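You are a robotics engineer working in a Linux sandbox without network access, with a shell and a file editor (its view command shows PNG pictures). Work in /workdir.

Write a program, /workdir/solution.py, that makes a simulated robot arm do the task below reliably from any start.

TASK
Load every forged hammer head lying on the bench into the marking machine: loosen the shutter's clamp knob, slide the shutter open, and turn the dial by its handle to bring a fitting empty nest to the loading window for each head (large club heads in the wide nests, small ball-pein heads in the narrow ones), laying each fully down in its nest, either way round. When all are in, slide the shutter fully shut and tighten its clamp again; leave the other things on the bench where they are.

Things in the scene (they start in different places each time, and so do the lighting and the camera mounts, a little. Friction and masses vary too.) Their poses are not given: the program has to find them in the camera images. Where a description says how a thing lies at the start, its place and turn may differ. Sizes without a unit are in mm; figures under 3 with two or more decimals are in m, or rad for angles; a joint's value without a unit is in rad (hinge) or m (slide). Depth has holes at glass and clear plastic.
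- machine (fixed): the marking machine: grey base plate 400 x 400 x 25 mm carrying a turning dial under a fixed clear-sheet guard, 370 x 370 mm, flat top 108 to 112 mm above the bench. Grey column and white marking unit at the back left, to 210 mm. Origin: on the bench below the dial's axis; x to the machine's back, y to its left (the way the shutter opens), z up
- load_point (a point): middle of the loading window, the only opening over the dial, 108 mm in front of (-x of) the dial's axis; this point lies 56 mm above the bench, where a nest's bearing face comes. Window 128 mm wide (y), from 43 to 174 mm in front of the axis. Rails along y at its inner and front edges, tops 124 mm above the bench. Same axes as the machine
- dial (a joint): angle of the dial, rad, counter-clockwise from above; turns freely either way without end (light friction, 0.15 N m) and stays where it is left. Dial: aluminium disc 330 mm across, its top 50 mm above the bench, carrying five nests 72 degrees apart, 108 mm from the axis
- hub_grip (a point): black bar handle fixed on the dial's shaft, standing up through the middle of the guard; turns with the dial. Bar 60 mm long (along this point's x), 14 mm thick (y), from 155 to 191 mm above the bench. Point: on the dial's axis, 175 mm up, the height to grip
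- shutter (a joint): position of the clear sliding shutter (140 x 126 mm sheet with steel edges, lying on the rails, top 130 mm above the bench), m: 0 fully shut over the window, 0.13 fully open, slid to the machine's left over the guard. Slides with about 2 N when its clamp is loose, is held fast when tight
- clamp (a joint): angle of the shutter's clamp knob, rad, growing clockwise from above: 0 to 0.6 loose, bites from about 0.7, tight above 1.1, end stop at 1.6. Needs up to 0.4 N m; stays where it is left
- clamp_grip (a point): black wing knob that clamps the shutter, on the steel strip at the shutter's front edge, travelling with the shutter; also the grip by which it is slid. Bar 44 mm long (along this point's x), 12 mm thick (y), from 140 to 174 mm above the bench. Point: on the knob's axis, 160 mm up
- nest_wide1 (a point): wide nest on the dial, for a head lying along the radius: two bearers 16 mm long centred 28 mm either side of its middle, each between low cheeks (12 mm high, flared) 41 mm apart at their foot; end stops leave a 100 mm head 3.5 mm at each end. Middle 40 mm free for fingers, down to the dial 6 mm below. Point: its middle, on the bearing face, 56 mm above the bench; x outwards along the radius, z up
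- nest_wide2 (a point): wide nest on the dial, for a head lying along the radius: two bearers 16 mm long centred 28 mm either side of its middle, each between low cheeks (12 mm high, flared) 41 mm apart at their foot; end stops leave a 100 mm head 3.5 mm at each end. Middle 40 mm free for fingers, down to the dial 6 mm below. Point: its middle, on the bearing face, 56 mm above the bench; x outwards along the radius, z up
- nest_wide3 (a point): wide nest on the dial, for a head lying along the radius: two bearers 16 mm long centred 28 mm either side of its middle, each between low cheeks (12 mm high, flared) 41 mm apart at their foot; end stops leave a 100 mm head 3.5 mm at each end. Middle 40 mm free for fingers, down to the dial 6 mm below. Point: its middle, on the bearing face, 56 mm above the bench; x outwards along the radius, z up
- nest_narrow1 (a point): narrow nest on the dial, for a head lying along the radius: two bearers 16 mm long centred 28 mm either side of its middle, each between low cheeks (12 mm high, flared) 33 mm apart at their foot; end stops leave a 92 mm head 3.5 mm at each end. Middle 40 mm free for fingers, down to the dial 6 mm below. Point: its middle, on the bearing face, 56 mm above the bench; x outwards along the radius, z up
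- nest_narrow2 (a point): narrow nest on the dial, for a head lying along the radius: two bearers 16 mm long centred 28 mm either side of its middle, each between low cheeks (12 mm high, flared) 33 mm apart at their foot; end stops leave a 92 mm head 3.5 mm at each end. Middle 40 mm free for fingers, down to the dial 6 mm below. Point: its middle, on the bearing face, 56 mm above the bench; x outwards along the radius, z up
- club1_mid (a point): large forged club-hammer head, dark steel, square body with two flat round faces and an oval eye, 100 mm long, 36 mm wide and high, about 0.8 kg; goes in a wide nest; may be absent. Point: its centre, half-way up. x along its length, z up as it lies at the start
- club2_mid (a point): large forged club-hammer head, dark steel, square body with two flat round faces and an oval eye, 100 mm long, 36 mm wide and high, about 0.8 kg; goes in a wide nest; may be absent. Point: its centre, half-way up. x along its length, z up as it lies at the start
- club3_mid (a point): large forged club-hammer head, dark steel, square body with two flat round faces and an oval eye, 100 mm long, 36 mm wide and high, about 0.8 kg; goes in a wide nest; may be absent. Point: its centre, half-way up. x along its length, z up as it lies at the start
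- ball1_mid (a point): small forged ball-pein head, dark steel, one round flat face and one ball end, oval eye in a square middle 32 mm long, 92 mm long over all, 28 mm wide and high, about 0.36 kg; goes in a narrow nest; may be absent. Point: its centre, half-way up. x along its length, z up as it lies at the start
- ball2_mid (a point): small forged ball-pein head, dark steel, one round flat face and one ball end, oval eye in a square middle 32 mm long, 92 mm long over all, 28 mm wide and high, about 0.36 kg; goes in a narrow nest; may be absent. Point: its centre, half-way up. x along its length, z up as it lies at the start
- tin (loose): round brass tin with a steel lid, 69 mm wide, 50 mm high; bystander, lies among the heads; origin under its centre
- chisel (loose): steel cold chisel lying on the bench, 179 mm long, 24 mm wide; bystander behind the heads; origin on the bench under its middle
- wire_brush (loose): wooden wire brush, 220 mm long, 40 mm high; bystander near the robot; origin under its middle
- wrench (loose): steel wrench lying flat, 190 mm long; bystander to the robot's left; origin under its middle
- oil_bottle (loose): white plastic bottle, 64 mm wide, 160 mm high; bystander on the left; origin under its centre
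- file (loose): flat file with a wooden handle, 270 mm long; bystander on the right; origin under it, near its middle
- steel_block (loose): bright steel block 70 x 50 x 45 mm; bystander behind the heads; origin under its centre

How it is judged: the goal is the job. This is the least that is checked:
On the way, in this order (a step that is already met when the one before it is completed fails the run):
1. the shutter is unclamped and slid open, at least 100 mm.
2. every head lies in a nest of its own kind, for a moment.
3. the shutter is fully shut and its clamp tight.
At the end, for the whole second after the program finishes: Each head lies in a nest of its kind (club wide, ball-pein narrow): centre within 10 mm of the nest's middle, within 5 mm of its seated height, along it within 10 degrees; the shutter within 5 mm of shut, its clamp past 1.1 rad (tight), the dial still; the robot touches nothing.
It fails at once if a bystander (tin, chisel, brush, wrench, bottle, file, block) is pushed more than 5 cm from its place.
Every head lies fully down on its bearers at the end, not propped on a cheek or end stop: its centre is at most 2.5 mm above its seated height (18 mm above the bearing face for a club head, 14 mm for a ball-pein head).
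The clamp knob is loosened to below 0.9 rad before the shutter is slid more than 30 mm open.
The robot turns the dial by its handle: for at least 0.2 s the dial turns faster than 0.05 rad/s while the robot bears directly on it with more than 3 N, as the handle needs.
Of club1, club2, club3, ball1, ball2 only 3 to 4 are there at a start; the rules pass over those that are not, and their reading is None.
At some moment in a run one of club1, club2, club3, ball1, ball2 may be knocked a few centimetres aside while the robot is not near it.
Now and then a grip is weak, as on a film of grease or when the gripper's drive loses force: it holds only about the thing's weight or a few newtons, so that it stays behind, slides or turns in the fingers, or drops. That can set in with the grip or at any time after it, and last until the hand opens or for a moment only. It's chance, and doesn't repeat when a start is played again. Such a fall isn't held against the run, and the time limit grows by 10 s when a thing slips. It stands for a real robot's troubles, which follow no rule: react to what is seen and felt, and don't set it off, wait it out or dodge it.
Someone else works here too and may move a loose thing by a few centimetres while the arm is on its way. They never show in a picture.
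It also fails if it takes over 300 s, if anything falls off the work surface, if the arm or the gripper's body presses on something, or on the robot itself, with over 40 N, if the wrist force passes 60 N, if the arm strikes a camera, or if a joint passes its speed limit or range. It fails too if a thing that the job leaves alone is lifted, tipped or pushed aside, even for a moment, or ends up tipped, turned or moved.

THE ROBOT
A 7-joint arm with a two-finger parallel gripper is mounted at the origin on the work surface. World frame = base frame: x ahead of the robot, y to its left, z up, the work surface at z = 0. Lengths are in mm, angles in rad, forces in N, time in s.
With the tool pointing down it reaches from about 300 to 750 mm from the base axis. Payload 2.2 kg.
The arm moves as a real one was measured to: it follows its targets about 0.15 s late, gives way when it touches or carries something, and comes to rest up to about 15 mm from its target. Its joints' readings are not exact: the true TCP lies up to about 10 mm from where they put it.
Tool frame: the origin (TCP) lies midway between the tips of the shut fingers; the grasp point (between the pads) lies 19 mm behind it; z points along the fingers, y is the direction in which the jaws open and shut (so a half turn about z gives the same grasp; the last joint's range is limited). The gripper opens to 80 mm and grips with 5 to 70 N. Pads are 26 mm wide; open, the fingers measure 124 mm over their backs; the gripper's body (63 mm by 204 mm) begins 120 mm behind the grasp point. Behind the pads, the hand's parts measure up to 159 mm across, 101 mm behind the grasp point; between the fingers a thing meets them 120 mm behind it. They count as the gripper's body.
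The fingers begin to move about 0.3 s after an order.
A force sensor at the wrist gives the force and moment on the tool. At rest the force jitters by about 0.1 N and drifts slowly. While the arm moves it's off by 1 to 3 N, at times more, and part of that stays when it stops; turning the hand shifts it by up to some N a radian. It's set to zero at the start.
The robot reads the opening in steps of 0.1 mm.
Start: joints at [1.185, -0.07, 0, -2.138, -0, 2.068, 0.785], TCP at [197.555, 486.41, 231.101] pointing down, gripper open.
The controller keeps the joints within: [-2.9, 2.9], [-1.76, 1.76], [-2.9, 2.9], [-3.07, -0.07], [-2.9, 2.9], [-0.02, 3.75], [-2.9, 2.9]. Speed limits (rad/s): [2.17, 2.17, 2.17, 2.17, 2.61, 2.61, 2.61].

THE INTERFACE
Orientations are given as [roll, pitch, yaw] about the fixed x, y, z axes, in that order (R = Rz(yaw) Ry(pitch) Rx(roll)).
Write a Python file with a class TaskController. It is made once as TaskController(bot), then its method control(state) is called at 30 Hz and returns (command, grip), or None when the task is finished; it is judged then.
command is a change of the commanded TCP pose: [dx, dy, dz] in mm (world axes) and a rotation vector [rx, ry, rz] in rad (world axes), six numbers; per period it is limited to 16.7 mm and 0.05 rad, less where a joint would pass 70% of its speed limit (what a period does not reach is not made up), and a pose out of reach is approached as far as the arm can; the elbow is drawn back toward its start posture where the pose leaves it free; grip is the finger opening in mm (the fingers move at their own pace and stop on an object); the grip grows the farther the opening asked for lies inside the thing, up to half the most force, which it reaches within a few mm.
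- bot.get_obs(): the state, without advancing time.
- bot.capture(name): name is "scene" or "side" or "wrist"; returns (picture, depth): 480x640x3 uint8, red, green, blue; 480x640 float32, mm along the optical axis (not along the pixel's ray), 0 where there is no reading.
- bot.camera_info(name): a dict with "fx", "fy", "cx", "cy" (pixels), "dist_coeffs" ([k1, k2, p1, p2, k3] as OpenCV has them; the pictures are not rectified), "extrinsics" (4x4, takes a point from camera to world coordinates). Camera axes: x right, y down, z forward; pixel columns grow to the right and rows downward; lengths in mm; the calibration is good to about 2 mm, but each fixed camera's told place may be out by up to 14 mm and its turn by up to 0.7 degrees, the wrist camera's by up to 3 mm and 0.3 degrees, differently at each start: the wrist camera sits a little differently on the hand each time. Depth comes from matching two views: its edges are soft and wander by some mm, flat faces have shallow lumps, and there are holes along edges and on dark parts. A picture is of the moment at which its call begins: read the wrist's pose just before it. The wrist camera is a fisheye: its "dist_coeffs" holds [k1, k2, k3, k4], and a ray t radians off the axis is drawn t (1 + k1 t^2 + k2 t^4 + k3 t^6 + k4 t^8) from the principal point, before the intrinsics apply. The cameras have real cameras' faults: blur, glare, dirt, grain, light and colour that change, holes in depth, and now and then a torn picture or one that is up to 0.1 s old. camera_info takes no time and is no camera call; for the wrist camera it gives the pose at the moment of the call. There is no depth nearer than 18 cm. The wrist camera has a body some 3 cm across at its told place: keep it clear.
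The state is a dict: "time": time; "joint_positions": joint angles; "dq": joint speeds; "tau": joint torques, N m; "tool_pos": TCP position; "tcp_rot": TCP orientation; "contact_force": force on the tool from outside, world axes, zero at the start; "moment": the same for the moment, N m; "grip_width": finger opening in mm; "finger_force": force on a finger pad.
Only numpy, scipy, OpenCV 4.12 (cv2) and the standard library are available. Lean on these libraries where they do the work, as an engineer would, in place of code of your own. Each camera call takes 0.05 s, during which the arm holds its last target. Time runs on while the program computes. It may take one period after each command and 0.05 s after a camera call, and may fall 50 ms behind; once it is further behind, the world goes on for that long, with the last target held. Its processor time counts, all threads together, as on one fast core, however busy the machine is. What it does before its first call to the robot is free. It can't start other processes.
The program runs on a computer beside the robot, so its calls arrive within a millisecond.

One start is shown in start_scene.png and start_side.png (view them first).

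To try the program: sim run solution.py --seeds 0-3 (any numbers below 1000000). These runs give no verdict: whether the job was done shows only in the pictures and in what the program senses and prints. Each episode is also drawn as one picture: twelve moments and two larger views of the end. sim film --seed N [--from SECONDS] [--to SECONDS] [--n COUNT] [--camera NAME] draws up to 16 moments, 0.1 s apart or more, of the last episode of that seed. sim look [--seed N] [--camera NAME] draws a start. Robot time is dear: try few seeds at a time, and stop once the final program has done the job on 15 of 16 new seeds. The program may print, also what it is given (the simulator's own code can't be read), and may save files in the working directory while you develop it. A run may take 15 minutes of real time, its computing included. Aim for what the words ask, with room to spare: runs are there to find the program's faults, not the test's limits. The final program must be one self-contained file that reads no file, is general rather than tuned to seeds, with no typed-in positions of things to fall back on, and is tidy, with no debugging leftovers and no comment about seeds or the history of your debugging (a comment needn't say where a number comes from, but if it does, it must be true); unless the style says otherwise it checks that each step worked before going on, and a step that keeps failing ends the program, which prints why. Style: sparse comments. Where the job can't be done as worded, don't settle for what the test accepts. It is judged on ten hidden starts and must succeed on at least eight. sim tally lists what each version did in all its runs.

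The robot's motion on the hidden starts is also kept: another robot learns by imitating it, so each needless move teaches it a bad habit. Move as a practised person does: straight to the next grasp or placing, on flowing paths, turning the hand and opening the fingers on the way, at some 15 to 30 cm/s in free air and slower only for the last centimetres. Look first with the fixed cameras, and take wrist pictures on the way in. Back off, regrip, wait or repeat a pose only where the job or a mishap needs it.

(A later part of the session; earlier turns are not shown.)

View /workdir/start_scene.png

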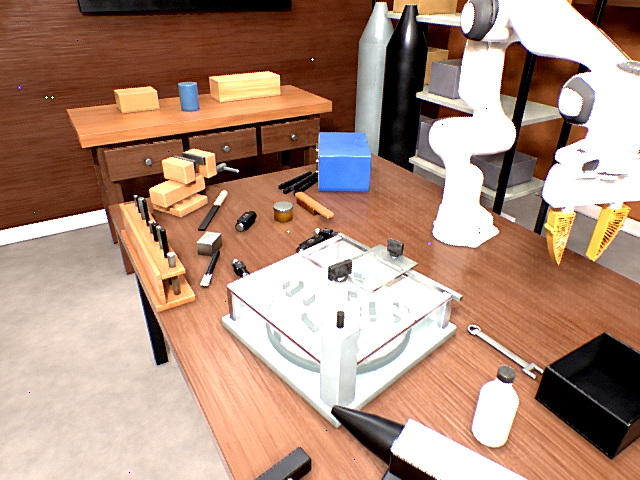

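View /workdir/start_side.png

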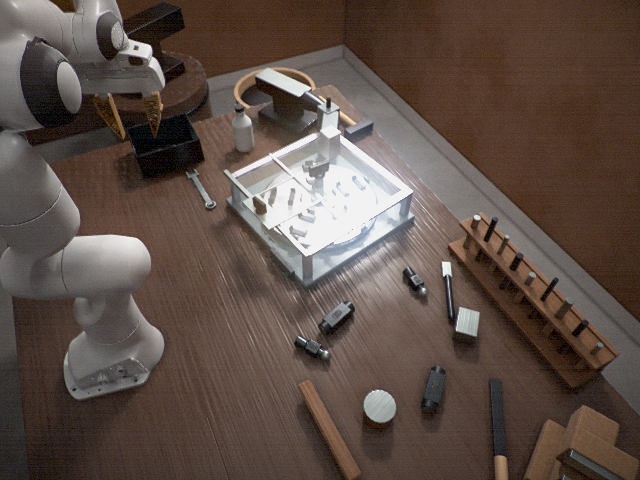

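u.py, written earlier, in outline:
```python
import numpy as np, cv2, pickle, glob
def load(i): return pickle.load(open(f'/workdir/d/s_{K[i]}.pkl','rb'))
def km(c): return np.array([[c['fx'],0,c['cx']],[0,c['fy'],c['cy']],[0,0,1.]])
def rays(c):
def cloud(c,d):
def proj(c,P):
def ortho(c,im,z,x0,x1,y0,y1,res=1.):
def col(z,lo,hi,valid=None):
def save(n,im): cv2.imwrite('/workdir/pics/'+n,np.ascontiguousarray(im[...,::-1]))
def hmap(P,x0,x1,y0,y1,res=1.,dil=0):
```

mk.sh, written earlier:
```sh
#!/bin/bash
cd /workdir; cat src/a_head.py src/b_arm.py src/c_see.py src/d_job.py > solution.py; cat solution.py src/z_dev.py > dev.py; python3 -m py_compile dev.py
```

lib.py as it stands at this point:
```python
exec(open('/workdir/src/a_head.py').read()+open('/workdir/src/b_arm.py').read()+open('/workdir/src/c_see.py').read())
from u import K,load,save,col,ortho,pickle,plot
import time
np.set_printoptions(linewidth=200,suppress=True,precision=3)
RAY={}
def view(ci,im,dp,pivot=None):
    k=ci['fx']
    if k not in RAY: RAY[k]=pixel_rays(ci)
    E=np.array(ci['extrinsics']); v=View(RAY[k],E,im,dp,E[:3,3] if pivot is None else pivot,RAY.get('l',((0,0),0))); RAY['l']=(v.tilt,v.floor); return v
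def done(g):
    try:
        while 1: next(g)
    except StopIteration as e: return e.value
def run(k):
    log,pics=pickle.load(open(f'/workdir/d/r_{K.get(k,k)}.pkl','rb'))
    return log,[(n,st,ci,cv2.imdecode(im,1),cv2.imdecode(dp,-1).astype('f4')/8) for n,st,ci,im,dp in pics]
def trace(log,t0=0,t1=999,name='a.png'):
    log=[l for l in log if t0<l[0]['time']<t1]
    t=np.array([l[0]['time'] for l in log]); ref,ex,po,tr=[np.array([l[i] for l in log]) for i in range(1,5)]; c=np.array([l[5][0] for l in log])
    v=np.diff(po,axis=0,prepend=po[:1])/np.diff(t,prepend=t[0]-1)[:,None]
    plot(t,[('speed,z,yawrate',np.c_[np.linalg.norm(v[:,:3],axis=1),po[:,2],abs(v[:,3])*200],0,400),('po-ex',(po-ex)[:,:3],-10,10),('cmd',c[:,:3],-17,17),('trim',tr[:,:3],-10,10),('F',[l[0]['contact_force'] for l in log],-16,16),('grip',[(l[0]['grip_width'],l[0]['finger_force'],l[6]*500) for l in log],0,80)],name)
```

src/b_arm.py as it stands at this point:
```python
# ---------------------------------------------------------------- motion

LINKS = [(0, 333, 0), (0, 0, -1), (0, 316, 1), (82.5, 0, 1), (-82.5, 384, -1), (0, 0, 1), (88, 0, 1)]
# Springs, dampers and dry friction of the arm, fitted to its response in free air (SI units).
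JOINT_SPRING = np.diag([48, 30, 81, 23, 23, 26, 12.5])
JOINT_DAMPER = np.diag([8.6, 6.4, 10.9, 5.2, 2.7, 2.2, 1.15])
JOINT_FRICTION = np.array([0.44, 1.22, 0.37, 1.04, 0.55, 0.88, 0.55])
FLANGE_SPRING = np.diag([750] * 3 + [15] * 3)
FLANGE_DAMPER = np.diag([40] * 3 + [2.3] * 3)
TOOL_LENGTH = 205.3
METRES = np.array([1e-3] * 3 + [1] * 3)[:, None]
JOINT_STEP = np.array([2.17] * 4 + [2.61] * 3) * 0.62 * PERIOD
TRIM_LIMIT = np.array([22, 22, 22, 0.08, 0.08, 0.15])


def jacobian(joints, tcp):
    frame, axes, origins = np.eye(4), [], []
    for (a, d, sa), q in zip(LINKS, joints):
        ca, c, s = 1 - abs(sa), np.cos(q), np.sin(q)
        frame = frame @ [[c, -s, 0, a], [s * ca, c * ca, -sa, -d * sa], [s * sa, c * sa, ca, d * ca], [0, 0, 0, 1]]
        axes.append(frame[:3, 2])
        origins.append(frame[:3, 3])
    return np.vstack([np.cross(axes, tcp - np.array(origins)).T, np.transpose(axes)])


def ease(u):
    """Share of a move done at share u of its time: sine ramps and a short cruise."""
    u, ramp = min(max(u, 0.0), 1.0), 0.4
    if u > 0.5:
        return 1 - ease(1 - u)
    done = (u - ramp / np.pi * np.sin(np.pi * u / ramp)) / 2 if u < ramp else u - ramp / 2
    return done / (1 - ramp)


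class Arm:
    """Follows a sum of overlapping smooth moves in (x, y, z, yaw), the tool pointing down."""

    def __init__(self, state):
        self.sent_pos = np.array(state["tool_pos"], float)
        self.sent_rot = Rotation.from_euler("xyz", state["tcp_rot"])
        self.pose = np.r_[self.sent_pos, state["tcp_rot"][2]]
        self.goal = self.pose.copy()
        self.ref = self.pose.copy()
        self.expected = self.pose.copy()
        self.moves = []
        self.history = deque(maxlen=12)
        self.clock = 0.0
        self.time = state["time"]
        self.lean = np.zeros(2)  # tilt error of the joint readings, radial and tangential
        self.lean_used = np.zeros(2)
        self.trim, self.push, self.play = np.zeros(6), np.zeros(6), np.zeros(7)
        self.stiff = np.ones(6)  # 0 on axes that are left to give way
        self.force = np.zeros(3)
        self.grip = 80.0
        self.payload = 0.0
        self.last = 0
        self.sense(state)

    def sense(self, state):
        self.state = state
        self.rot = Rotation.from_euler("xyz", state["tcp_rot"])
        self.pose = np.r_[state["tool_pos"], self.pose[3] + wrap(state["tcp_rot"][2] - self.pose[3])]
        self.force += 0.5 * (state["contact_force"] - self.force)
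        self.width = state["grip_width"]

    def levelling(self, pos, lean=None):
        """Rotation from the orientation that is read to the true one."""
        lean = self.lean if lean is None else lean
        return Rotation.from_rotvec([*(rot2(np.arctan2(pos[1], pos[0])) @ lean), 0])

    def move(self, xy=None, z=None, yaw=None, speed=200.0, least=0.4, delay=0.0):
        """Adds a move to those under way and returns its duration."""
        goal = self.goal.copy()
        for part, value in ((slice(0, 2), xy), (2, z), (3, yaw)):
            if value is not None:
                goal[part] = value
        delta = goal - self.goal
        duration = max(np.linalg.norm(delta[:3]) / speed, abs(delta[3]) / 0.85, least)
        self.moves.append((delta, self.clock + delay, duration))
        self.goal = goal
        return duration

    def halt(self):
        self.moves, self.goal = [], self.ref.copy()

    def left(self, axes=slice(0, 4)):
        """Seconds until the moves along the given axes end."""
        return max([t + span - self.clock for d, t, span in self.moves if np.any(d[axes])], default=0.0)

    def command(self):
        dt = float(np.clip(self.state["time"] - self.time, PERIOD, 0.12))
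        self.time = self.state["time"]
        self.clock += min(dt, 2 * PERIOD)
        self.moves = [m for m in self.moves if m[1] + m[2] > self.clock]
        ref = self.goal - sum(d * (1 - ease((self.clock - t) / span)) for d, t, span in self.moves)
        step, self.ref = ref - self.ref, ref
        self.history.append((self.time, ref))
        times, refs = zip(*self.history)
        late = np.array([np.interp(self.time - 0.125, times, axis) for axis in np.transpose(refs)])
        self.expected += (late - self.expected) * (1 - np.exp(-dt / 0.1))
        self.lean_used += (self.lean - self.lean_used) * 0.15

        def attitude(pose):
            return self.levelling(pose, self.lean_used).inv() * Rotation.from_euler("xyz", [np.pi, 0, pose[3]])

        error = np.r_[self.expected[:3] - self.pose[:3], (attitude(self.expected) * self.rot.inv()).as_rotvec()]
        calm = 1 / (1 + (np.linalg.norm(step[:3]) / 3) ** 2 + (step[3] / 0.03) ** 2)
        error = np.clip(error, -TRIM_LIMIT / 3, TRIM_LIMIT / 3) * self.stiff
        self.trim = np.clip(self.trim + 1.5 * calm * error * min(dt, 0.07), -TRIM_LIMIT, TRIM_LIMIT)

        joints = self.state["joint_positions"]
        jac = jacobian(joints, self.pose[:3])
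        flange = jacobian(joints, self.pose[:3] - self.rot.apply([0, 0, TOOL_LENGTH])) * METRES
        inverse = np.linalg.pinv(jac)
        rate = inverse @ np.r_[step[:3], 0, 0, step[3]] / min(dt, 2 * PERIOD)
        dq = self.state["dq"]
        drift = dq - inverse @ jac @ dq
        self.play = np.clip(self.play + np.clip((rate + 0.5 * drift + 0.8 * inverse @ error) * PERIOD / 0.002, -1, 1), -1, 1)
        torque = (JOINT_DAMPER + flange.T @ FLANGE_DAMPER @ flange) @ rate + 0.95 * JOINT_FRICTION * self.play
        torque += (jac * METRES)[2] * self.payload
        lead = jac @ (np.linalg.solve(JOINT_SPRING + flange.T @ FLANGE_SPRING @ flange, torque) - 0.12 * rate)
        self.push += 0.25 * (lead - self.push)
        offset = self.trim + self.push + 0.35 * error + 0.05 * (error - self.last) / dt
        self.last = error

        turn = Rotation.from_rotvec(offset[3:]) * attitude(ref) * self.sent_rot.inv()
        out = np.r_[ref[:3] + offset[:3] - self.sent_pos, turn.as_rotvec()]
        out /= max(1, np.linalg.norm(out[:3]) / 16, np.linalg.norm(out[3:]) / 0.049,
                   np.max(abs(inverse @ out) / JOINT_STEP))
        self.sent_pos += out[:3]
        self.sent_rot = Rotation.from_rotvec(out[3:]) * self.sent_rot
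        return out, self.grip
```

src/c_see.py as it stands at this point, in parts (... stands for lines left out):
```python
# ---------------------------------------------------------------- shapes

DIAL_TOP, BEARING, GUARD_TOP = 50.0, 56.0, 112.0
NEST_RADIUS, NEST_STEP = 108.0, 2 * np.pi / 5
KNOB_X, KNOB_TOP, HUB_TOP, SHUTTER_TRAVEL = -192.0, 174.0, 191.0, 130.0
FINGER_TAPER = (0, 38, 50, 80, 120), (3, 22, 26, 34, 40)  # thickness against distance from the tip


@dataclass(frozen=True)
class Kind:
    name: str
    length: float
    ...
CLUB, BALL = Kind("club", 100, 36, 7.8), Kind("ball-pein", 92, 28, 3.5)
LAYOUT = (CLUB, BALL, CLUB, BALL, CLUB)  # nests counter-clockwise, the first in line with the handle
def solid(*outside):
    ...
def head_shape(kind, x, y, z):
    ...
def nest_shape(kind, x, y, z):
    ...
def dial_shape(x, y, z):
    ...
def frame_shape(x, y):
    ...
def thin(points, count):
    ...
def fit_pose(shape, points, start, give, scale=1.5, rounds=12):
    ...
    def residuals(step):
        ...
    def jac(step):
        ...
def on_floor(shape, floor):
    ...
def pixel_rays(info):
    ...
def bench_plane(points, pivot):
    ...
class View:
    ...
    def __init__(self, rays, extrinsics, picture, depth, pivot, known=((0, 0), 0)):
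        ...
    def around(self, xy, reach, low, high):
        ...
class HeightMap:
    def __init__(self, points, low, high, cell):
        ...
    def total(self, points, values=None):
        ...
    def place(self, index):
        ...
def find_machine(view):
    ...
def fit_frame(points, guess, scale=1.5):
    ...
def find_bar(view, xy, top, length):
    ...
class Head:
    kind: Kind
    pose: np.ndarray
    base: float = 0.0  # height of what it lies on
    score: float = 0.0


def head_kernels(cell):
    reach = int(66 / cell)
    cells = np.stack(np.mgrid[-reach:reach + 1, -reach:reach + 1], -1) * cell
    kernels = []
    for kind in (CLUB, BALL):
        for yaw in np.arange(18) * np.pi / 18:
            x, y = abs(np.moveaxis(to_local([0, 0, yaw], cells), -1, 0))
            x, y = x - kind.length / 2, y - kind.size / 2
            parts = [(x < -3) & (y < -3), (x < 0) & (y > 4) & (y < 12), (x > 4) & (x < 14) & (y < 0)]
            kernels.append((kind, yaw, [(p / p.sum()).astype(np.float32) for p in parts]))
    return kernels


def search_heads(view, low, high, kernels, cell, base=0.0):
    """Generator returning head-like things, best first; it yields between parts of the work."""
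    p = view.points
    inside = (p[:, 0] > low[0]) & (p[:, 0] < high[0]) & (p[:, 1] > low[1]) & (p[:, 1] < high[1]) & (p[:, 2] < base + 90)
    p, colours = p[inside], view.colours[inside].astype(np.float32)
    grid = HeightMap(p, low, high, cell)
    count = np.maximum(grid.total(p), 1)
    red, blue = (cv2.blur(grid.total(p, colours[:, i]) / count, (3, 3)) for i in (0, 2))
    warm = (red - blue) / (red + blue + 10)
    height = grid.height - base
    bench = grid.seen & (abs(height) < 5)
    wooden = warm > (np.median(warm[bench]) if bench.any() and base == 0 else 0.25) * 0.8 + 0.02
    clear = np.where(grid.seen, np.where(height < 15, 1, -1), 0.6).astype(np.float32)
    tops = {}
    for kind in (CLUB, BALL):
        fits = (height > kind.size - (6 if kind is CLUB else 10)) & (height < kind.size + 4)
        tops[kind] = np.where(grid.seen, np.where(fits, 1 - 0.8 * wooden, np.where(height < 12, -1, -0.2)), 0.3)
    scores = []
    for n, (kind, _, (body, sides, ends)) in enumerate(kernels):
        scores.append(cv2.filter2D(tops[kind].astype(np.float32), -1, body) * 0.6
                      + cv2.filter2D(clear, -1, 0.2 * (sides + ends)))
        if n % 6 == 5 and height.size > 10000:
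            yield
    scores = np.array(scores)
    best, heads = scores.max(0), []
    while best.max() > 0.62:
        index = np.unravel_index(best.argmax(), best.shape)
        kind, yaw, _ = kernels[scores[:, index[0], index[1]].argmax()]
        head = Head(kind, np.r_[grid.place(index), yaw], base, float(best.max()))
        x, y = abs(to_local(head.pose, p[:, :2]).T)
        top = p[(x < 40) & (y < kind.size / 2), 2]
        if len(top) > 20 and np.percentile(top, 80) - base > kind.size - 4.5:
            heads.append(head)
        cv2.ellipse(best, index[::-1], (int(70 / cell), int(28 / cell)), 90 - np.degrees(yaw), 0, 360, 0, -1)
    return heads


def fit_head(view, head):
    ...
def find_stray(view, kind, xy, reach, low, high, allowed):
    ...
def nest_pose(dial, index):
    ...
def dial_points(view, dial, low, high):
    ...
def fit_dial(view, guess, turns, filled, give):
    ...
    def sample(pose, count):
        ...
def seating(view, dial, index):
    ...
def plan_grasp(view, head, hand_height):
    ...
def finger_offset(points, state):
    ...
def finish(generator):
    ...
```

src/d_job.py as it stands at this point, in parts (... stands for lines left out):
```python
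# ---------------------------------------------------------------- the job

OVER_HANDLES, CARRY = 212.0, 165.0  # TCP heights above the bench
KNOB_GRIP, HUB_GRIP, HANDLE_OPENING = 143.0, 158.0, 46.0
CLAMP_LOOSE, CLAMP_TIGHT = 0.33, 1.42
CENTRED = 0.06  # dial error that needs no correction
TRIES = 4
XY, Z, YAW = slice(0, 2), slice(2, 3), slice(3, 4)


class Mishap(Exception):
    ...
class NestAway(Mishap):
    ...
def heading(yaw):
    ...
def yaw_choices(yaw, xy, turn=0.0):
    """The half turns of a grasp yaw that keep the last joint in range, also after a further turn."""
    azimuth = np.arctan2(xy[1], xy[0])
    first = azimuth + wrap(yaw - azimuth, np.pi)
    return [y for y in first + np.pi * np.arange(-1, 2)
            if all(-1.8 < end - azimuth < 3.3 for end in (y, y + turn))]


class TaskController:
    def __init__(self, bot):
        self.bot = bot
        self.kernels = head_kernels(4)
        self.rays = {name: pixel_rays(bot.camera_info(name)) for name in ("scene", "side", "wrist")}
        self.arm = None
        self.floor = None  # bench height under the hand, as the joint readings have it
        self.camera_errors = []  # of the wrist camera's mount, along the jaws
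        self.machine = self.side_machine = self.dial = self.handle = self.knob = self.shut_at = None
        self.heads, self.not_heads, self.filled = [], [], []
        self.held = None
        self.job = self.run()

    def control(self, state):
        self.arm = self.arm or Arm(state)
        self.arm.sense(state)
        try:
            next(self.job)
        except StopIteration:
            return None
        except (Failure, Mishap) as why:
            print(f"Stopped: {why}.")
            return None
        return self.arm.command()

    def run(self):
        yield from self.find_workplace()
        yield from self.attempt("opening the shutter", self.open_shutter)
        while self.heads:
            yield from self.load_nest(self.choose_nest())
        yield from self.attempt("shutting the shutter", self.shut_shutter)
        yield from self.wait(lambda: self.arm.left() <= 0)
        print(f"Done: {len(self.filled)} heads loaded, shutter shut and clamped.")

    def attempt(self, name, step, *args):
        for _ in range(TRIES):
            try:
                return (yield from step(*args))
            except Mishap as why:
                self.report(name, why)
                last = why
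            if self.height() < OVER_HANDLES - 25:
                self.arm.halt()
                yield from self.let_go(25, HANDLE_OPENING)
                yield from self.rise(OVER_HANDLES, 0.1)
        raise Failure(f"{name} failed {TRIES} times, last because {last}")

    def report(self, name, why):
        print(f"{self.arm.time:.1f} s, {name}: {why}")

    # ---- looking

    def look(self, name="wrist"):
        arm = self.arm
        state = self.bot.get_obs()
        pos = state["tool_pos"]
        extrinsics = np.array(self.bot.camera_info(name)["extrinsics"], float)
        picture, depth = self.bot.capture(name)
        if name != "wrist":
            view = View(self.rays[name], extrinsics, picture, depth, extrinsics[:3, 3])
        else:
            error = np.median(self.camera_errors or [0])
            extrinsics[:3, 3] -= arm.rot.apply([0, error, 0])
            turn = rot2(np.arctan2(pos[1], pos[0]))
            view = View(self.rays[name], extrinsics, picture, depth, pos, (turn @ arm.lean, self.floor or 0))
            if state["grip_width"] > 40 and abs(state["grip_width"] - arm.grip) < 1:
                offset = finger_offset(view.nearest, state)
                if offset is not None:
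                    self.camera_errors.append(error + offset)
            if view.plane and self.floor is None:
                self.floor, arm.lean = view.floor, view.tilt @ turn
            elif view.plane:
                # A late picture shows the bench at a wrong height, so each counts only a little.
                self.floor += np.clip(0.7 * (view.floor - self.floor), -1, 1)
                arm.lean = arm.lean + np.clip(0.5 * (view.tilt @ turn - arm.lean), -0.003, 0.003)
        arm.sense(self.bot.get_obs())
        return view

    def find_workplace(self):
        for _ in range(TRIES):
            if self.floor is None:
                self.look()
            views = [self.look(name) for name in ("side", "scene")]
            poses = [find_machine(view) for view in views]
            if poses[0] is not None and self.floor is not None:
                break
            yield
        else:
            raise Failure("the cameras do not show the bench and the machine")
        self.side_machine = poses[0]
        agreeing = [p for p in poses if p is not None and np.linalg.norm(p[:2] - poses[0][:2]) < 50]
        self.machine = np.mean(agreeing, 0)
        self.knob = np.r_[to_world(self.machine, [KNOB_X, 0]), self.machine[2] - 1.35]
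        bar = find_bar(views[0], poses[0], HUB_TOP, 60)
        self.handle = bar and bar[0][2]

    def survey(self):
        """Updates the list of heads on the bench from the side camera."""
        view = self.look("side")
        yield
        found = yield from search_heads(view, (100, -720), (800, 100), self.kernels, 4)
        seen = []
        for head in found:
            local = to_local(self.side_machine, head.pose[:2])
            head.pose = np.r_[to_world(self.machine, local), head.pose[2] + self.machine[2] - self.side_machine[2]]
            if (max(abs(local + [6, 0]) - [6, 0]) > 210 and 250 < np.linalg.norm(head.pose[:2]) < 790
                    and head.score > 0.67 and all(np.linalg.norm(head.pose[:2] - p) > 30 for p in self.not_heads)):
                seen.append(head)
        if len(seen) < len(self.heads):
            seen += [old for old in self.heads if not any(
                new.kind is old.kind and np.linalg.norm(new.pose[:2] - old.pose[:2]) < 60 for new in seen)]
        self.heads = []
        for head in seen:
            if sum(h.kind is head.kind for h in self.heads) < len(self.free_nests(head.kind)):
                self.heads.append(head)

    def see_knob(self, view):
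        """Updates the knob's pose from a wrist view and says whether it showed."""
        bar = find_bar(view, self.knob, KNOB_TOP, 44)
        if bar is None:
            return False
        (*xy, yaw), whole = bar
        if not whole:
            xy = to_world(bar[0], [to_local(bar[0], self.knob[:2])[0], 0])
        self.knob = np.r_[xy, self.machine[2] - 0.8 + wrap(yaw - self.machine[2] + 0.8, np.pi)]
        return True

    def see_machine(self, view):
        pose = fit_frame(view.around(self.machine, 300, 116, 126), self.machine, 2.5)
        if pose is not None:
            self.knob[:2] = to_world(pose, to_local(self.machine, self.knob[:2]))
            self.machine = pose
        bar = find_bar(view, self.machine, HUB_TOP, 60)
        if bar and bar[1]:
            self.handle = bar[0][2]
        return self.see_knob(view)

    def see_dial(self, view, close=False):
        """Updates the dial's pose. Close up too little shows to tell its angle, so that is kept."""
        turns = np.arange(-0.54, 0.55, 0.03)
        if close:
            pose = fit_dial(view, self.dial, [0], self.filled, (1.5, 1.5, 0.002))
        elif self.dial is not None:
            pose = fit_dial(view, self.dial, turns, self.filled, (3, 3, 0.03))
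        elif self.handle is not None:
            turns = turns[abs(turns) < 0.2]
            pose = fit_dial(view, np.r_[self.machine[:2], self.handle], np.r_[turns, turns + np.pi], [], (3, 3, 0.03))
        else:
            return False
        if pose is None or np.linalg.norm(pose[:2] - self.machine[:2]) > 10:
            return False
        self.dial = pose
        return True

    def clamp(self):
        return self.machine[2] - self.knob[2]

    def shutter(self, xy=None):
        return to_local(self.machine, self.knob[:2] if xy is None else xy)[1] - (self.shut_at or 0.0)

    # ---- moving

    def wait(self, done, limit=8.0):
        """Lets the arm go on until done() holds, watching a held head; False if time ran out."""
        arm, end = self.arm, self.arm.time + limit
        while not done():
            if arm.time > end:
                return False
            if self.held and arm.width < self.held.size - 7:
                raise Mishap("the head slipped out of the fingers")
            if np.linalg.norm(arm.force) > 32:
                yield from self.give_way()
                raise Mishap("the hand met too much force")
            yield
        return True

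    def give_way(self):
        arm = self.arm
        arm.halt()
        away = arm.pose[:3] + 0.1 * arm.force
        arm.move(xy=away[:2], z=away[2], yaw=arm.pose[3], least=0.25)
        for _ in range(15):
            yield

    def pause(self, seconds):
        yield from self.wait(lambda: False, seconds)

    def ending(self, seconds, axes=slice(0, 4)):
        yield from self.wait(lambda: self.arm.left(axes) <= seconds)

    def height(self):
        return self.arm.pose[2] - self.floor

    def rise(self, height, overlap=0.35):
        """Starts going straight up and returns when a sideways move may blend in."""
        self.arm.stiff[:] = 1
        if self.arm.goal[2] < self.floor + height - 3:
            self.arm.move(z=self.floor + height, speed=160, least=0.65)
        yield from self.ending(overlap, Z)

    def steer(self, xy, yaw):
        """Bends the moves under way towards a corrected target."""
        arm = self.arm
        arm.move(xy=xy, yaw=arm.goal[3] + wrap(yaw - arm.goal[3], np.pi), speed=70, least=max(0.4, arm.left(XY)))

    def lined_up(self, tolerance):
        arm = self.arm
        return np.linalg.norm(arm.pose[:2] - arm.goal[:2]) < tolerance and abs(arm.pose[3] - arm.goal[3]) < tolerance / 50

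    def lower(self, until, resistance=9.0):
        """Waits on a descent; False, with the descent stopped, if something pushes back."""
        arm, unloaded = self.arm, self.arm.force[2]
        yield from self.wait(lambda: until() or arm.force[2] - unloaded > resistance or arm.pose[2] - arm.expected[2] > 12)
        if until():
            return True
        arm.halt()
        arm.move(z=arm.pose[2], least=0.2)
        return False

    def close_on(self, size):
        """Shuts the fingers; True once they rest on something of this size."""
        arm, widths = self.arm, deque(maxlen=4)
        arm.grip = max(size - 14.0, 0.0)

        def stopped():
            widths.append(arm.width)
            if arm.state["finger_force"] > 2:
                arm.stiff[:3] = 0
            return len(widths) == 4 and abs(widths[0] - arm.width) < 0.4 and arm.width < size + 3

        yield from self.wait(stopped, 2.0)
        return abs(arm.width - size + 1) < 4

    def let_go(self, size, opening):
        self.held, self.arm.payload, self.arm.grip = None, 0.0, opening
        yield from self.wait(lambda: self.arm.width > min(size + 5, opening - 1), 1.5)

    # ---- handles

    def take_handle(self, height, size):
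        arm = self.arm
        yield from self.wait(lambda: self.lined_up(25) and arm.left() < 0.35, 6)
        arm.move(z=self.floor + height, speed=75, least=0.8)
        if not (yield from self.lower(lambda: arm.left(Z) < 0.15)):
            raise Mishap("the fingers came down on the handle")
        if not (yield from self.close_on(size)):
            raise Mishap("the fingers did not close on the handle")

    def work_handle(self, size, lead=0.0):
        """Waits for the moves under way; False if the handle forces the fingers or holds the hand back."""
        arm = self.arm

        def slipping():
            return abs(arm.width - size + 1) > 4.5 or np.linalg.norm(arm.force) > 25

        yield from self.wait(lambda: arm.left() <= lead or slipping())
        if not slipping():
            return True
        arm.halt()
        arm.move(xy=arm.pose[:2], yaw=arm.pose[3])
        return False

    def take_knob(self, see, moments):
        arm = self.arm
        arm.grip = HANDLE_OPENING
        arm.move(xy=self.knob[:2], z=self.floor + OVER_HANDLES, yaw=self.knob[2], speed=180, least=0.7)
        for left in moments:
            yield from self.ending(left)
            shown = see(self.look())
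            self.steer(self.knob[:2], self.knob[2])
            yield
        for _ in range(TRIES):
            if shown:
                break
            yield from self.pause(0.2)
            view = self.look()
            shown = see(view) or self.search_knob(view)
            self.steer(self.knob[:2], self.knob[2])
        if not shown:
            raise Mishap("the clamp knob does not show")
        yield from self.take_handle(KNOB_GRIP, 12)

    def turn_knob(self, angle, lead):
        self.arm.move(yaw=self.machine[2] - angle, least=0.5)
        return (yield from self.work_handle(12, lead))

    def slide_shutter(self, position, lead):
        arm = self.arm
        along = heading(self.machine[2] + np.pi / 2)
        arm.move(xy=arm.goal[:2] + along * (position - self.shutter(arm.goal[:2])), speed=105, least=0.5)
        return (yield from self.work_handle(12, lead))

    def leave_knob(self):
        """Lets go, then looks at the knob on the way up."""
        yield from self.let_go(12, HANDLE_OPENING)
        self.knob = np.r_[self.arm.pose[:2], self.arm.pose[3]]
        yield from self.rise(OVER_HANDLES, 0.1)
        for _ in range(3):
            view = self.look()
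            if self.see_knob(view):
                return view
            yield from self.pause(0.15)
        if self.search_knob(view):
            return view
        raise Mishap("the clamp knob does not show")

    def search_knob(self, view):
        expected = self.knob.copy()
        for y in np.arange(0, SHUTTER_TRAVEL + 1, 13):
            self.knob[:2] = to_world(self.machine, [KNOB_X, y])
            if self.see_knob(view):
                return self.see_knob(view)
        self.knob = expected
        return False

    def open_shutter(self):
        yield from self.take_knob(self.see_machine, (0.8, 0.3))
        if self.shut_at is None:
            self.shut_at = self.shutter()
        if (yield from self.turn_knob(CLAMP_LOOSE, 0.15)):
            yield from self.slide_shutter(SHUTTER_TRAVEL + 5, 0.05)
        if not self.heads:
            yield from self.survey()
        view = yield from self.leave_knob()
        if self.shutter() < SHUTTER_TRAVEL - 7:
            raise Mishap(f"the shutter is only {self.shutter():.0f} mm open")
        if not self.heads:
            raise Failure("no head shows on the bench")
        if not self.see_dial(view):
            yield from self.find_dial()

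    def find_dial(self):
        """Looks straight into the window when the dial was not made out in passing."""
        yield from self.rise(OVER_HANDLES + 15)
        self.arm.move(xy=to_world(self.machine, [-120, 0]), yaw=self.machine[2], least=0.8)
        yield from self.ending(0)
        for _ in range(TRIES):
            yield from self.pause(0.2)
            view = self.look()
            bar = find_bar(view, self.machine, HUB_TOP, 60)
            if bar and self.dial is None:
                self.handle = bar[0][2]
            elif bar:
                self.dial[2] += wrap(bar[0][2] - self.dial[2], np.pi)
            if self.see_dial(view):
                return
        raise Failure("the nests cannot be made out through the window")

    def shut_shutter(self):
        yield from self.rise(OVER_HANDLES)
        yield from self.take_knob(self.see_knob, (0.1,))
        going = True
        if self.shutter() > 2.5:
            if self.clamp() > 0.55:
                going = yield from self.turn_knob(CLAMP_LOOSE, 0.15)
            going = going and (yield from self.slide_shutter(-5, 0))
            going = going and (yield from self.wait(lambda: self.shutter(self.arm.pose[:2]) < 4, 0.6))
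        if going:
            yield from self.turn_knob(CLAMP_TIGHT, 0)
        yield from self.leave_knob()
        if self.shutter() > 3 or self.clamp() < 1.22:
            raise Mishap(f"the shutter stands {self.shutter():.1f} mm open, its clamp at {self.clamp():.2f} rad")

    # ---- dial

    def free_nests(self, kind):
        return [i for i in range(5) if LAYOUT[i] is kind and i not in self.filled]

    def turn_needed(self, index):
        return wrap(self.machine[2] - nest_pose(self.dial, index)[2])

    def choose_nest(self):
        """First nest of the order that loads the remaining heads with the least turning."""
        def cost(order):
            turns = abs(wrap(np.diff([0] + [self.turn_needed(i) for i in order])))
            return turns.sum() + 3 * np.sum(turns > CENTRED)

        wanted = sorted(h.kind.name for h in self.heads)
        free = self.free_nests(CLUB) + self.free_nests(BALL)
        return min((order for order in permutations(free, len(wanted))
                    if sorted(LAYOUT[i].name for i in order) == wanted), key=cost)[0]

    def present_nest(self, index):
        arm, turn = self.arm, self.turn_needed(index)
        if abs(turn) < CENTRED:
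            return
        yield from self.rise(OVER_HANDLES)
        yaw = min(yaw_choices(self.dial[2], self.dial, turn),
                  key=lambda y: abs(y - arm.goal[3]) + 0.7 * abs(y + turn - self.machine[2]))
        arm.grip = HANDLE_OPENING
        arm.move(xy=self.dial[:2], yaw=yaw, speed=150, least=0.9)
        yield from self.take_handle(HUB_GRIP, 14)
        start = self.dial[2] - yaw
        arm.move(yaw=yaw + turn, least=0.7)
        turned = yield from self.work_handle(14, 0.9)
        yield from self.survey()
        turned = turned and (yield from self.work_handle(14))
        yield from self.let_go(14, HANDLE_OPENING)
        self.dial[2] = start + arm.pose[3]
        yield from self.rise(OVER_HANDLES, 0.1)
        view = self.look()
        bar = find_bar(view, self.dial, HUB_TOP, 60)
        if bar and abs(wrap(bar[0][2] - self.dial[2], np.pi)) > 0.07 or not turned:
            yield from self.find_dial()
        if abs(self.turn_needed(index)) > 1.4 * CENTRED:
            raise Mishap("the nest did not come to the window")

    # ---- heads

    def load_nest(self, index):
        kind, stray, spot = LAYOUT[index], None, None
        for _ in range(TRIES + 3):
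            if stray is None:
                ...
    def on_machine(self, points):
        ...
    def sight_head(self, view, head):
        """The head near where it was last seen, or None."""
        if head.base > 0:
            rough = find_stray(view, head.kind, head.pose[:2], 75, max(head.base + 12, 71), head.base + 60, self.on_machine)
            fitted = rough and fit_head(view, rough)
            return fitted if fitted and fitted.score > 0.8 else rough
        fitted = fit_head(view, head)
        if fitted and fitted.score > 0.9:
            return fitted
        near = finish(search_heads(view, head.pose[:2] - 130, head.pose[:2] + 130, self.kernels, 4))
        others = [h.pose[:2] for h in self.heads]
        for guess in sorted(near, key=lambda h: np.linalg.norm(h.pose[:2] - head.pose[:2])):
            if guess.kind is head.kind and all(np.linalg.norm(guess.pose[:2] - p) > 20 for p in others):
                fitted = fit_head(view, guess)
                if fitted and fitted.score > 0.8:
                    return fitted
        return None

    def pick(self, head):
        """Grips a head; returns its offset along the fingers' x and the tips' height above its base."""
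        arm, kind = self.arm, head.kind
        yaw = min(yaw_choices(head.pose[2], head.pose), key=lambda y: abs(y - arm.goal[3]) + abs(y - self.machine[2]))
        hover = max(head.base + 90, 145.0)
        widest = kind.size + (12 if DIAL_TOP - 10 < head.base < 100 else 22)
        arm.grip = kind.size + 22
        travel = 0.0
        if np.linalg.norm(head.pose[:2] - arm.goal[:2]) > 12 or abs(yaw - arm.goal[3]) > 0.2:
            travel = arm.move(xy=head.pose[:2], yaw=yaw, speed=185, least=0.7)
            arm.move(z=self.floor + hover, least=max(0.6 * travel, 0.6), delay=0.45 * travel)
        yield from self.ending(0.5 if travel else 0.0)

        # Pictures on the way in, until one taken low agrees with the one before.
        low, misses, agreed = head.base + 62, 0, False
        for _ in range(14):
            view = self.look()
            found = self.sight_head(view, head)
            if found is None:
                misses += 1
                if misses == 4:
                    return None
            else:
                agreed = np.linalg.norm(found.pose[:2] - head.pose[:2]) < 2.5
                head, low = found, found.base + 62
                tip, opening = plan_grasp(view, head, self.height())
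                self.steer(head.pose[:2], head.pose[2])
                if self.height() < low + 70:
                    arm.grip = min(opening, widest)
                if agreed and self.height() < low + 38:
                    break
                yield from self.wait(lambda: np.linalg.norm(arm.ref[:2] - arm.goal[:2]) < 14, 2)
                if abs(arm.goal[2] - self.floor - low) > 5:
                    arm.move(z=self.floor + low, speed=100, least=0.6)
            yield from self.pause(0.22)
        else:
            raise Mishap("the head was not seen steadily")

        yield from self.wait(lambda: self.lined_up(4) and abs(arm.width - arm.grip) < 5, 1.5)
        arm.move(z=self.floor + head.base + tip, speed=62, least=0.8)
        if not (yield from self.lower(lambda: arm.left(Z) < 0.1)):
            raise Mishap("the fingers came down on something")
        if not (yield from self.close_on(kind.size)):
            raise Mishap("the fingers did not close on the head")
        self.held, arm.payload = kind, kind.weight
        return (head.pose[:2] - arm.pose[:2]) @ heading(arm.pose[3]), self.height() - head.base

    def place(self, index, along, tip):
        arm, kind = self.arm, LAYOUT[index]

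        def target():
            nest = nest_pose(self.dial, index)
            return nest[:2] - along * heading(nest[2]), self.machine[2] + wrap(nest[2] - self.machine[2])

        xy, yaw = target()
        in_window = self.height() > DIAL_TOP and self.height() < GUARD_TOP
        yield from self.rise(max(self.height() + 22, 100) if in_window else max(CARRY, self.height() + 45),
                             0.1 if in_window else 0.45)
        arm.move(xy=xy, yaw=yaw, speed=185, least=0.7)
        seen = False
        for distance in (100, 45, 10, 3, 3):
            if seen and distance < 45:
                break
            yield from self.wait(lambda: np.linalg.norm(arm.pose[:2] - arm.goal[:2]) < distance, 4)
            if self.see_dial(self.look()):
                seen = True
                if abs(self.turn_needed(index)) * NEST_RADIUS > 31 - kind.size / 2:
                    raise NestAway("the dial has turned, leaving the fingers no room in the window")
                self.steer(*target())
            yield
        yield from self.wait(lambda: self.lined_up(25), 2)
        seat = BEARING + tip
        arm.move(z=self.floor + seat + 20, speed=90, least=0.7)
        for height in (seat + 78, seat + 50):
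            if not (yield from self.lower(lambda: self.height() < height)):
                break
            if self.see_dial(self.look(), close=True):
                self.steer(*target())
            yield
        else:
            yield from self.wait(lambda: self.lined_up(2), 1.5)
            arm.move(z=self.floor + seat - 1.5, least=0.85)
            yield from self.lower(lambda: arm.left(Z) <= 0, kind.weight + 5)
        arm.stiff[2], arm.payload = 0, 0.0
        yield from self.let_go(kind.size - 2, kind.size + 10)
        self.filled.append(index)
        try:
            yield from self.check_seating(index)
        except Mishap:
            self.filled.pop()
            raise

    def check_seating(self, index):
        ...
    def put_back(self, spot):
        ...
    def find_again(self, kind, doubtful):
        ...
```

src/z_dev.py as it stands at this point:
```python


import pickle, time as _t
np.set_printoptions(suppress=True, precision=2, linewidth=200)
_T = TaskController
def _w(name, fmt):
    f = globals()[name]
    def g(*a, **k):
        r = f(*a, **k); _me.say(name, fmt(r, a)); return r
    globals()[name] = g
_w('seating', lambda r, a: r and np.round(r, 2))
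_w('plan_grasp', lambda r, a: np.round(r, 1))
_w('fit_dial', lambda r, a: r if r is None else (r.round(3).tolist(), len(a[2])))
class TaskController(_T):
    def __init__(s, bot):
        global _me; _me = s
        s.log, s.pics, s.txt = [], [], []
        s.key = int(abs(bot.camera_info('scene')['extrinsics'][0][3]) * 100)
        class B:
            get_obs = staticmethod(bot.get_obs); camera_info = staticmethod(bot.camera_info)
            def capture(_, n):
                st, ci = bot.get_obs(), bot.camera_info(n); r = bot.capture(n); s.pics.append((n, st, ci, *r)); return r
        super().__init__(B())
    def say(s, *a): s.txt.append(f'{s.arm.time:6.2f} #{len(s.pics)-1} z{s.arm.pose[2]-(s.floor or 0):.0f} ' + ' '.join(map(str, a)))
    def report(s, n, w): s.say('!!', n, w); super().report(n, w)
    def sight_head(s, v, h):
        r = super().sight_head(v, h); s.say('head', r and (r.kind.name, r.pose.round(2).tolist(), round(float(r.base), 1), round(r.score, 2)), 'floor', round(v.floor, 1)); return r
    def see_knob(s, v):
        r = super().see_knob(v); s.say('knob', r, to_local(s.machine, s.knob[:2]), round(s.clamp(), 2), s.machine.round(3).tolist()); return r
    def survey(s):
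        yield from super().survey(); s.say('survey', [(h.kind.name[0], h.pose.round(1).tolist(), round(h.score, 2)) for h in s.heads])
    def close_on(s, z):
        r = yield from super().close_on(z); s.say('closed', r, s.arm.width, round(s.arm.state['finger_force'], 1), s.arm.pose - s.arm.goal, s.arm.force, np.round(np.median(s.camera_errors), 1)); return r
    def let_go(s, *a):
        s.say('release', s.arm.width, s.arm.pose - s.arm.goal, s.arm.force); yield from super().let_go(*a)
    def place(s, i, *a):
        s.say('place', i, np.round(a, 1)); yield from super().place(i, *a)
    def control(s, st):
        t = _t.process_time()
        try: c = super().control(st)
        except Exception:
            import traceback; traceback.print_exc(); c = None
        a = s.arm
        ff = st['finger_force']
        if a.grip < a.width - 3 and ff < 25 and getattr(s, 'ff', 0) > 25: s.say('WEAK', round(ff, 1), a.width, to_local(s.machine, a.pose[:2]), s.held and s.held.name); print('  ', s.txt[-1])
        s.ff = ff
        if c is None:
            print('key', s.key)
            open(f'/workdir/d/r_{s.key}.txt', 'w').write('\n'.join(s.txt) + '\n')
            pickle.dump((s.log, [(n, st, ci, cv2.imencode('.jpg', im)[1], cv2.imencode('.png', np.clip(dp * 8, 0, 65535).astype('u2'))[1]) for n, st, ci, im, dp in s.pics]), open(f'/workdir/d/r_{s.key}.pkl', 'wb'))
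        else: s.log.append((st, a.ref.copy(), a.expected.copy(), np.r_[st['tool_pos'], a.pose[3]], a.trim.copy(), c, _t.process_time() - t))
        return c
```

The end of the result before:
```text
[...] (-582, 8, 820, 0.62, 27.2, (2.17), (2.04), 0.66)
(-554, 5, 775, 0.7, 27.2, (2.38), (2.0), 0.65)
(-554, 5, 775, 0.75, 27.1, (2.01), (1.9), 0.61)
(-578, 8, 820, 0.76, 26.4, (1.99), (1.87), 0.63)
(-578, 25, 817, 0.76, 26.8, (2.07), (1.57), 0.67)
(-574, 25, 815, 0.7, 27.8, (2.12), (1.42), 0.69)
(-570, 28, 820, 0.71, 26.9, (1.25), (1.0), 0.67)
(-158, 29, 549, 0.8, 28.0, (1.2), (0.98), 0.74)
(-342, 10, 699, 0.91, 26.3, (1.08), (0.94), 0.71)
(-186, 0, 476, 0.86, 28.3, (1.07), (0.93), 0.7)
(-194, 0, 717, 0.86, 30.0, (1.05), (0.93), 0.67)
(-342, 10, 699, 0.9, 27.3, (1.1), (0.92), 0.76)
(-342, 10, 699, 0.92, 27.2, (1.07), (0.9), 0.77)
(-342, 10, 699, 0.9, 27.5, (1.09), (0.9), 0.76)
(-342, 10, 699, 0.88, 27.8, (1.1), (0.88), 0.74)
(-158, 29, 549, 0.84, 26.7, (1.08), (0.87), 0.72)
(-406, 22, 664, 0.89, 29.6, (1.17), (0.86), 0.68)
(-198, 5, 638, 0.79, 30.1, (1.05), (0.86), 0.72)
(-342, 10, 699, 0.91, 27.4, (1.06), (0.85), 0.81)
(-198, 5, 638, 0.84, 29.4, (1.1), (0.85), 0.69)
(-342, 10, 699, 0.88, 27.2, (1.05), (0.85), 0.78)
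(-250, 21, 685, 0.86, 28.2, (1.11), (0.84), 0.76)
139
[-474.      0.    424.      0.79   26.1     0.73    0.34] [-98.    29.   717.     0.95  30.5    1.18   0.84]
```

```bash
cd /workdir; cat > ed.py <<'E'
def sub(s,a,b,n=1):
    assert a in s,a
    return s.replace(a,b) if n==0 else s.replace(a,b,n)
def between(s,a,b,new):
    i=s.index(a); j=s.index(b,i); return s[:i]+new+s[j:]
E
python3 - <<'E'
from ed import *
s=open('src/b_arm.py').read()
s=sub(s,"        duration = max(np.linalg.norm(delta[:3]) / speed, abs(delta[3]) / 0.85, least)\n","""        swing = np.arctan2(goal[1], goal[0]) - np.arctan2(self.goal[1], self.goal[0])
        turn = max(abs(delta[3]), abs(delta[3] - swing))
        duration = max(np.linalg.norm(delta[:3]) / speed, turn / 0.85, least)
""")
s=between(s,"    def command(self):","ZZZ" if 0 else "        turn = Rotation.from_rotvec(offset",'''    def attitude(self, pose):
        """Orientation, as the joints read it, in which the tool truly points down."""
        tilt = rot2(np.arctan2(pose[1], pose[0])) @ self.lean_used
        return Rotation.from_rotvec([*-tilt, 0]) * Rotation.from_euler("xyz", [np.pi, 0, pose[3]])

    def lead(self, jac, inverse, velocity, error):
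        """How far the target must run ahead to overcome damping, dry friction and the payload."""
        joints, dq = self.state["joint_positions"], self.state["dq"]
        flange = jacobian(joints, self.pose[:3] - self.rot.apply([0, 0, TOOL_LENGTH])) * METRES
        rate = inverse @ velocity
        heading = rate + 0.5 * (dq - inverse @ jac @ dq) + 0.8 * inverse @ error
        self.sliding = np.clip(self.sliding + np.clip(heading * PERIOD / 0.002, -1, 1), -1, 1)
        torque = ((JOINT_DAMPER + flange.T @ FLANGE_DAMPER @ flange) @ rate + 0.95 * JOINT_FRICTION * self.sliding
                  + (jac * METRES)[2] * self.payload)
        return jac @ (np.linalg.solve(JOINT_SPRING + flange.T @ FLANGE_SPRING @ flange, torque) - 0.12 * rate)

    def command(self):
        dt = float(np.clip(self.state["time"] - self.time, PERIOD, 0.12))
        tick = min(dt, 2 * PERIOD)
        self.time, self.clock = self.state["time"], self.clock + tick
        self.moves = [m for m in self.moves if m[1] + m[2] > self.clock]
        ref = self.goal - sum(d * (1 - ease((self.clock - t) / span)) for d, t, span in self.moves)
        step, self.ref = ref - self.ref, ref
        self.lean_used += (self.lean - self.lean_used) * 0.15

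        # Feedback acts on the error from where the lagging arm ought to be by now.
        self.history.append((self.time, ref))
        times, refs = zip(*self.history)
        late = np.array([np.interp(self.time - 0.125, times, axis) for axis in np.transpose(refs)])
        self.expected += (late - self.expected) * (1 - np.exp(-dt / 0.1))
        error = np.r_[self.expected[:3] - self.pose[:3], (self.attitude(self.expected) * self.rot.inv()).as_rotvec()]
        error = np.clip(error, -TRIM_LIMIT / 3, TRIM_LIMIT / 3)
        growth, self.error = (error - self.error) / dt * self.stiff, error
        error = error * self.stiff
        calm = 1 / (1 + (np.linalg.norm(step[:3]) / 3) ** 2 + (step[3] / 0.03) ** 2)
        self.trim = np.clip(self.trim + 1.5 * calm * error * tick, -TRIM_LIMIT, TRIM_LIMIT)

        jac = jacobian(self.state["joint_positions"], self.pose[:3])
        inverse = np.linalg.pinv(jac)
        self.push += 0.25 * (self.lead(jac, inverse, np.r_[step[:3], 0, 0, step[3]] / tick, error) - self.push)
        offset = self.trim + self.push + 0.35 * error + 0.05 * growth

''')
s=sub(s,"* attitude(ref) *","* self.attitude(ref) *")
s=between(s,"    def levelling","    def move(","")
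s=sub(s,"self.trim, self.push, self.play = np.zeros(6), np.zeros(6), np.zeros(7)","self.trim, self.push, self.error, self.sliding = np.zeros(6), np.zeros(6), np.zeros(6), np.zeros(7)")
s=sub(s,"        self.last = 0\n","")
open('src/b_arm.py','w').write(s)

s=open('src/c_see.py').read()
s=between(s,"        top = p[(x < 40)","        cv2.ellipse",'''        body = (x < 40) & (y < kind.size / 2) & (p[:, 2] > 15)
        around = (x < 70) & (y < 70) & (p[:, 2] < 4)
        if body.sum() > 15 and around.sum() > 15 and np.percentile(p[body, 2], 80) > kind.size - 4.5:
            # The file's pale handle is as big as a ball-pein head.
            if kind is CLUB or np.percentile(colours[body].mean(1), 20) < 1.35 * np.median(colours[around].mean(1)):
                heads.append(head)
''')
s=sub(s,"kernels, cell, base=0.0):","kernels):")
s=sub(s,"(p[:, 2] < base + 90)","(p[:, 2] < 90)")
s=sub(s,"    grid = HeightMap(p, low, high, cell)","    grid = HeightMap(p, low, high, CELL)")
s=sub(s,"grid.height - base","grid.height"); s=sub(s," and base == 0 else"," else"); s=sub(s,"yaw], base, float","yaw], 0.0, float")
s=sub(s,"int(70 / cell), int(28 / cell)","70 // CELL, 28 // CELL")
s=sub(s,"def head_kernels(cell):\n    reach = int(66 / cell)","def head_kernels():\n    reach = 66 // CELL"); s=sub(s,"-1) * cell\n    kernels","-1) * CELL\n    kernels")
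s=sub(s,"FINGER_TAPER =","CELL = 4  # of the height maps in which heads are searched for\nFINGER_TAPER =")
s=sub(s,"head-like things, best first","head-like things on the bench, best first")
open('src/c_see.py','w').write(s)

s=open('src/d_job.py').read()
s=sub(s,"head_kernels(4)","head_kernels()"); s=sub(s,"self.kernels, 4)","self.kernels)",0)
s=sub(s,"= 143.0, 158.0, 46.0","= 147.0, 164.0, 46.0")
s=sub(s,"-1.8 < end - azimuth < 3.3","-1.88 < end - azimuth < 3.5")
s=sub(s,"np.linalg.norm(head.pose[:2]) < 790","np.linalg.norm(head.pose[:2]) < 775")
s=sub(s,"            if sum(h.kind is head.kind for h in self.heads) < len(self.free_nests(head.kind)):","            if (sum(h.kind is head.kind for h in self.heads) < len(self.free_nests(head.kind))\n                    and len(self.heads) + len(self.filled) < MOST_HEADS):")
s=sub(s,"TRIES = 4\n","MOST_HEADS, TRIES = 4, 4\n")
s=between(s,"        def cost(order):","        wanted =",'''        def cost(order):
            total, turned = 0.0, 0.0
            for index in order:
                turn = wrap(self.turn_needed(index) - turned)
                if abs(turn) > CENTRED:
                    total += abs(turn) + (3 if yaw_choices(self.dial[2] + turned, self.dial, turn) else 6)
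                turned += turn
            return total

''')
s=between(s,"    def present_nest","        yield from self.rise(OVER_HANDLES)\n        yaw",'''    def present_nest(self, index):
        turn = self.turn_needed(index)
        if abs(turn) < CENTRED:
            return
        if not yaw_choices(self.dial[2], self.dial, turn):
            yield from self.turn_dial(turn / 2)
        yield from self.turn_dial(self.turn_needed(index))
        if abs(self.turn_needed(index)) > 1.4 * CENTRED:
            raise Mishap("the nest did not come to the window")

    def turn_dial(self, turn):
        arm = self.arm
''')
s=between(s,"        yaw = min(yaw_choices(self.dial[2]","        arm.grip = HANDLE",'''        choices = yaw_choices(self.dial[2], self.dial, turn)
        if not choices:
            raise Mishap("the wrist cannot turn that far")
        yaw = min(choices, key=lambda y: abs(y - arm.goal[3]) + 0.7 * abs(y + turn - self.machine[2]))
''')
s=between(s,"        if bar and abs(wrap(bar[0][2] - self.dial[2]","    # ---- heads",'''        if not turned or (bar and abs(wrap(bar[0][2] - self.dial[2], np.pi)) > 0.1):
            yield from self.find_dial()

''')
s=sub(s,"low, misses, agreed = head.base + 62, 0, False","misses = 0")
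s=sub(s,"head, low = found, found.base + 62","head, low = found, found.base + (44 if agreed else 62)")
s=sub(s,"self.height() < low + 70:","self.height() < head.base + 132:")
s=sub(s,"agreed and self.height() < low + 38:","agreed and self.height() < head.base + 98:")
s=sub(s,"arm.move(z=self.floor + low, speed=100, least=0.6)","arm.move(z=self.floor + low, speed=95, least=0.8)")
s=sub(s,"self.lined_up(4) and abs(arm.width - arm.grip) < 5, 1.5","self.lined_up(5) and arm.width < arm.grip + 9, 1.5")
s=sub(s,"arm.move(z=self.floor + head.base + tip, speed=62, least=0.8)","arm.move(z=self.floor + head.base + tip, speed=55, least=arm.left(Z) + 0.45)")
s=sub(s,"self.height() > DIAL_TOP and self.height() < GUARD_TOP","DIAL_TOP < self.height() < GUARD_TOP")
open('src/d_job.py','w').write(s)

s=open('src/z_dev.py').read()
s=s.replace("        if c is None:\n",'''        inj = INJECT.get(s.key, [])
        if c is not None and inj and s.held and inj[0][0] == 'drop' and to_local(s.machine, a.pose[:2])[1] > inj[0][1] and a.pose[2] > 100:
            s.drop = 6; s.say('INJECT', inj.pop(0)); print('  ', s.txt[-1])
        if c is not None and getattr(s, 'drop', 0): s.drop -= 1; c = (c[0], 50.0)
        if c is None:
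''')
s=s.replace("        s.say('place', i, np.round(a, 1)); ","""        inj = INJECT.get(s.key, [])
        if inj and inj[0][0] == 'off': a = (a[0] + inj[0][1], a[1]); s.say('INJECT', inj.pop(0)); print('  ', s.txt[-1])
        if inj and inj[0][0] == 'away': s.say('INJECT', inj.pop(0)); yield from s.rise(CARRY); s.arm.move(xy=to_world(s.machine, [-108, -60])); yield from s.ending(.5); raise NestAway('injected')
        s.say('place', i, np.round(a, 1)); """)
s=s.replace("_T = TaskController\n","_T = TaskController\nINJECT = {}\n")
open('src/z_dev.py','w').write(s)
E
cat > mki.sh <<'E'
#!/bin/bash
cd /workdir; ./mk.sh; python3 - "$1" <<'P'
import sys
from u import K
d=eval(sys.argv[1]); open('inj.py','w').write(open('dev.py').read().replace('INJECT = {}','INJECT = %r'%{K[k]:v for k,v in d.items()}))
P
E
chmod +x mki.sh; ./mki.sh "{9:[('drop',-260),('off',7),('drop',-70)],11:[('drop',-400),('away',0),('off',-7)],12:[('drop',-170),('drop',-15),('off',6)]}"; sim run inj.py --seeds 9-9; sim run inj.py --seeds 11-12
```

```text
seed 9: ran (31.78 s, 0.28 s of it while the program computed)
  peaks (forces smoothed over 0.04 s; joint_speed as a share of its limit): {'wrist_N': 32.33, 'joint_speed': 0.53}
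  printed:
        18.77 #12 z165 INJECT ('drop', -260)
        19.11 #12 z165 WEAK 8.1 35.532000000000004 [ -98.99 -155.97] club
    19.5 s, loading a club head: the head slipped out of the fingers
        23.54 #16 z117 INJECT ('off', 7)
        24.26 #17 z161 INJECT ('drop', -70)
        24.57 #18 z166 WEAK 22.5 34.524 [-115.09  -20.81] club
    25.9 s, loading a club head: the head does not lie fully down in its nest
    27.7 s, loading a club head: the fingers came down on something
    29.7 s, loading a club head: the fingers came down on something
    Stopped: the hand met too much force.
    key 107945
seed 9 drawn, picture: /workdir/pics/film_49_9.png
1 run
seed 11: ran (84.48 s, 0.46 s of it while the program computed)
  peaks (forces smoothed over 0.04 s; joint_speed as a share of its limit): {'wrist_N': 11.87, 'joint_speed': 0.56}; upsets: ['ball1 knocked at 25.6 s']
  printed:
        17.69 #12 z103 INJECT ('drop', -400)
        18.02 #12 z163 WEAK 7.2 35.658 [-252.62 -343.4 ] club
    18.4 s, loading a club head: the head slipped out of the fingers
    25.3 s, loading a club head: injected
        32.98 #25 z5 INJECT ('off', -7)
    39.4 s, loading a club head: the head does not lie fully down in its nest
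    Done: 3 heads loaded, shutter shut and clamped.
    key 107007
seed 12: ran (52.96 s, 0.42 s of it while the program computed)
  peaks (forces smoothed over 0.04 s; joint_speed as a share of its limit): {'wrist_N': 14.7, 'joint_speed': 0.55}; upsets: ['club2 knocked at 16.7 s']
  printed:
        21.98 #12 z167 INJECT ('drop', -170)
        22.32 #13 z168 WEAK 0.0 36.540000000000006 [-103.18  -71.73] club
    22.7 s, loading a club head: the head slipped out of the fingers
    27.8 s, loading a club head: the fingers did not close on the head
        31.91 #26 z97 INJECT ('drop', -15)
        32.24 #28 z100 WEAK 2.2 37.044000000000004 [-91.57   1.62] club
    32.7 s, loading a club head: the head slipped out of the fingers
    37.9 s, loading a club head: the fingers did not close on the head
        41.04 #38 z82 INJECT ('off', 6)
    41.4 s, loading a club head: the head slipped out of the fingers
    45.3 s, loading a club head: the head slipped out of the fingers
    50.5 s, loading a club head: the fingers came down on something
    Stopped: loading a club head kept failing, last because the fingers came down on something.
    key 108184
seed 11 drawn, picture: /workdir/pics/film_51_11.png
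seed 12 drawn, picture: /workdir/pics/film_51_12.png
2 run
```

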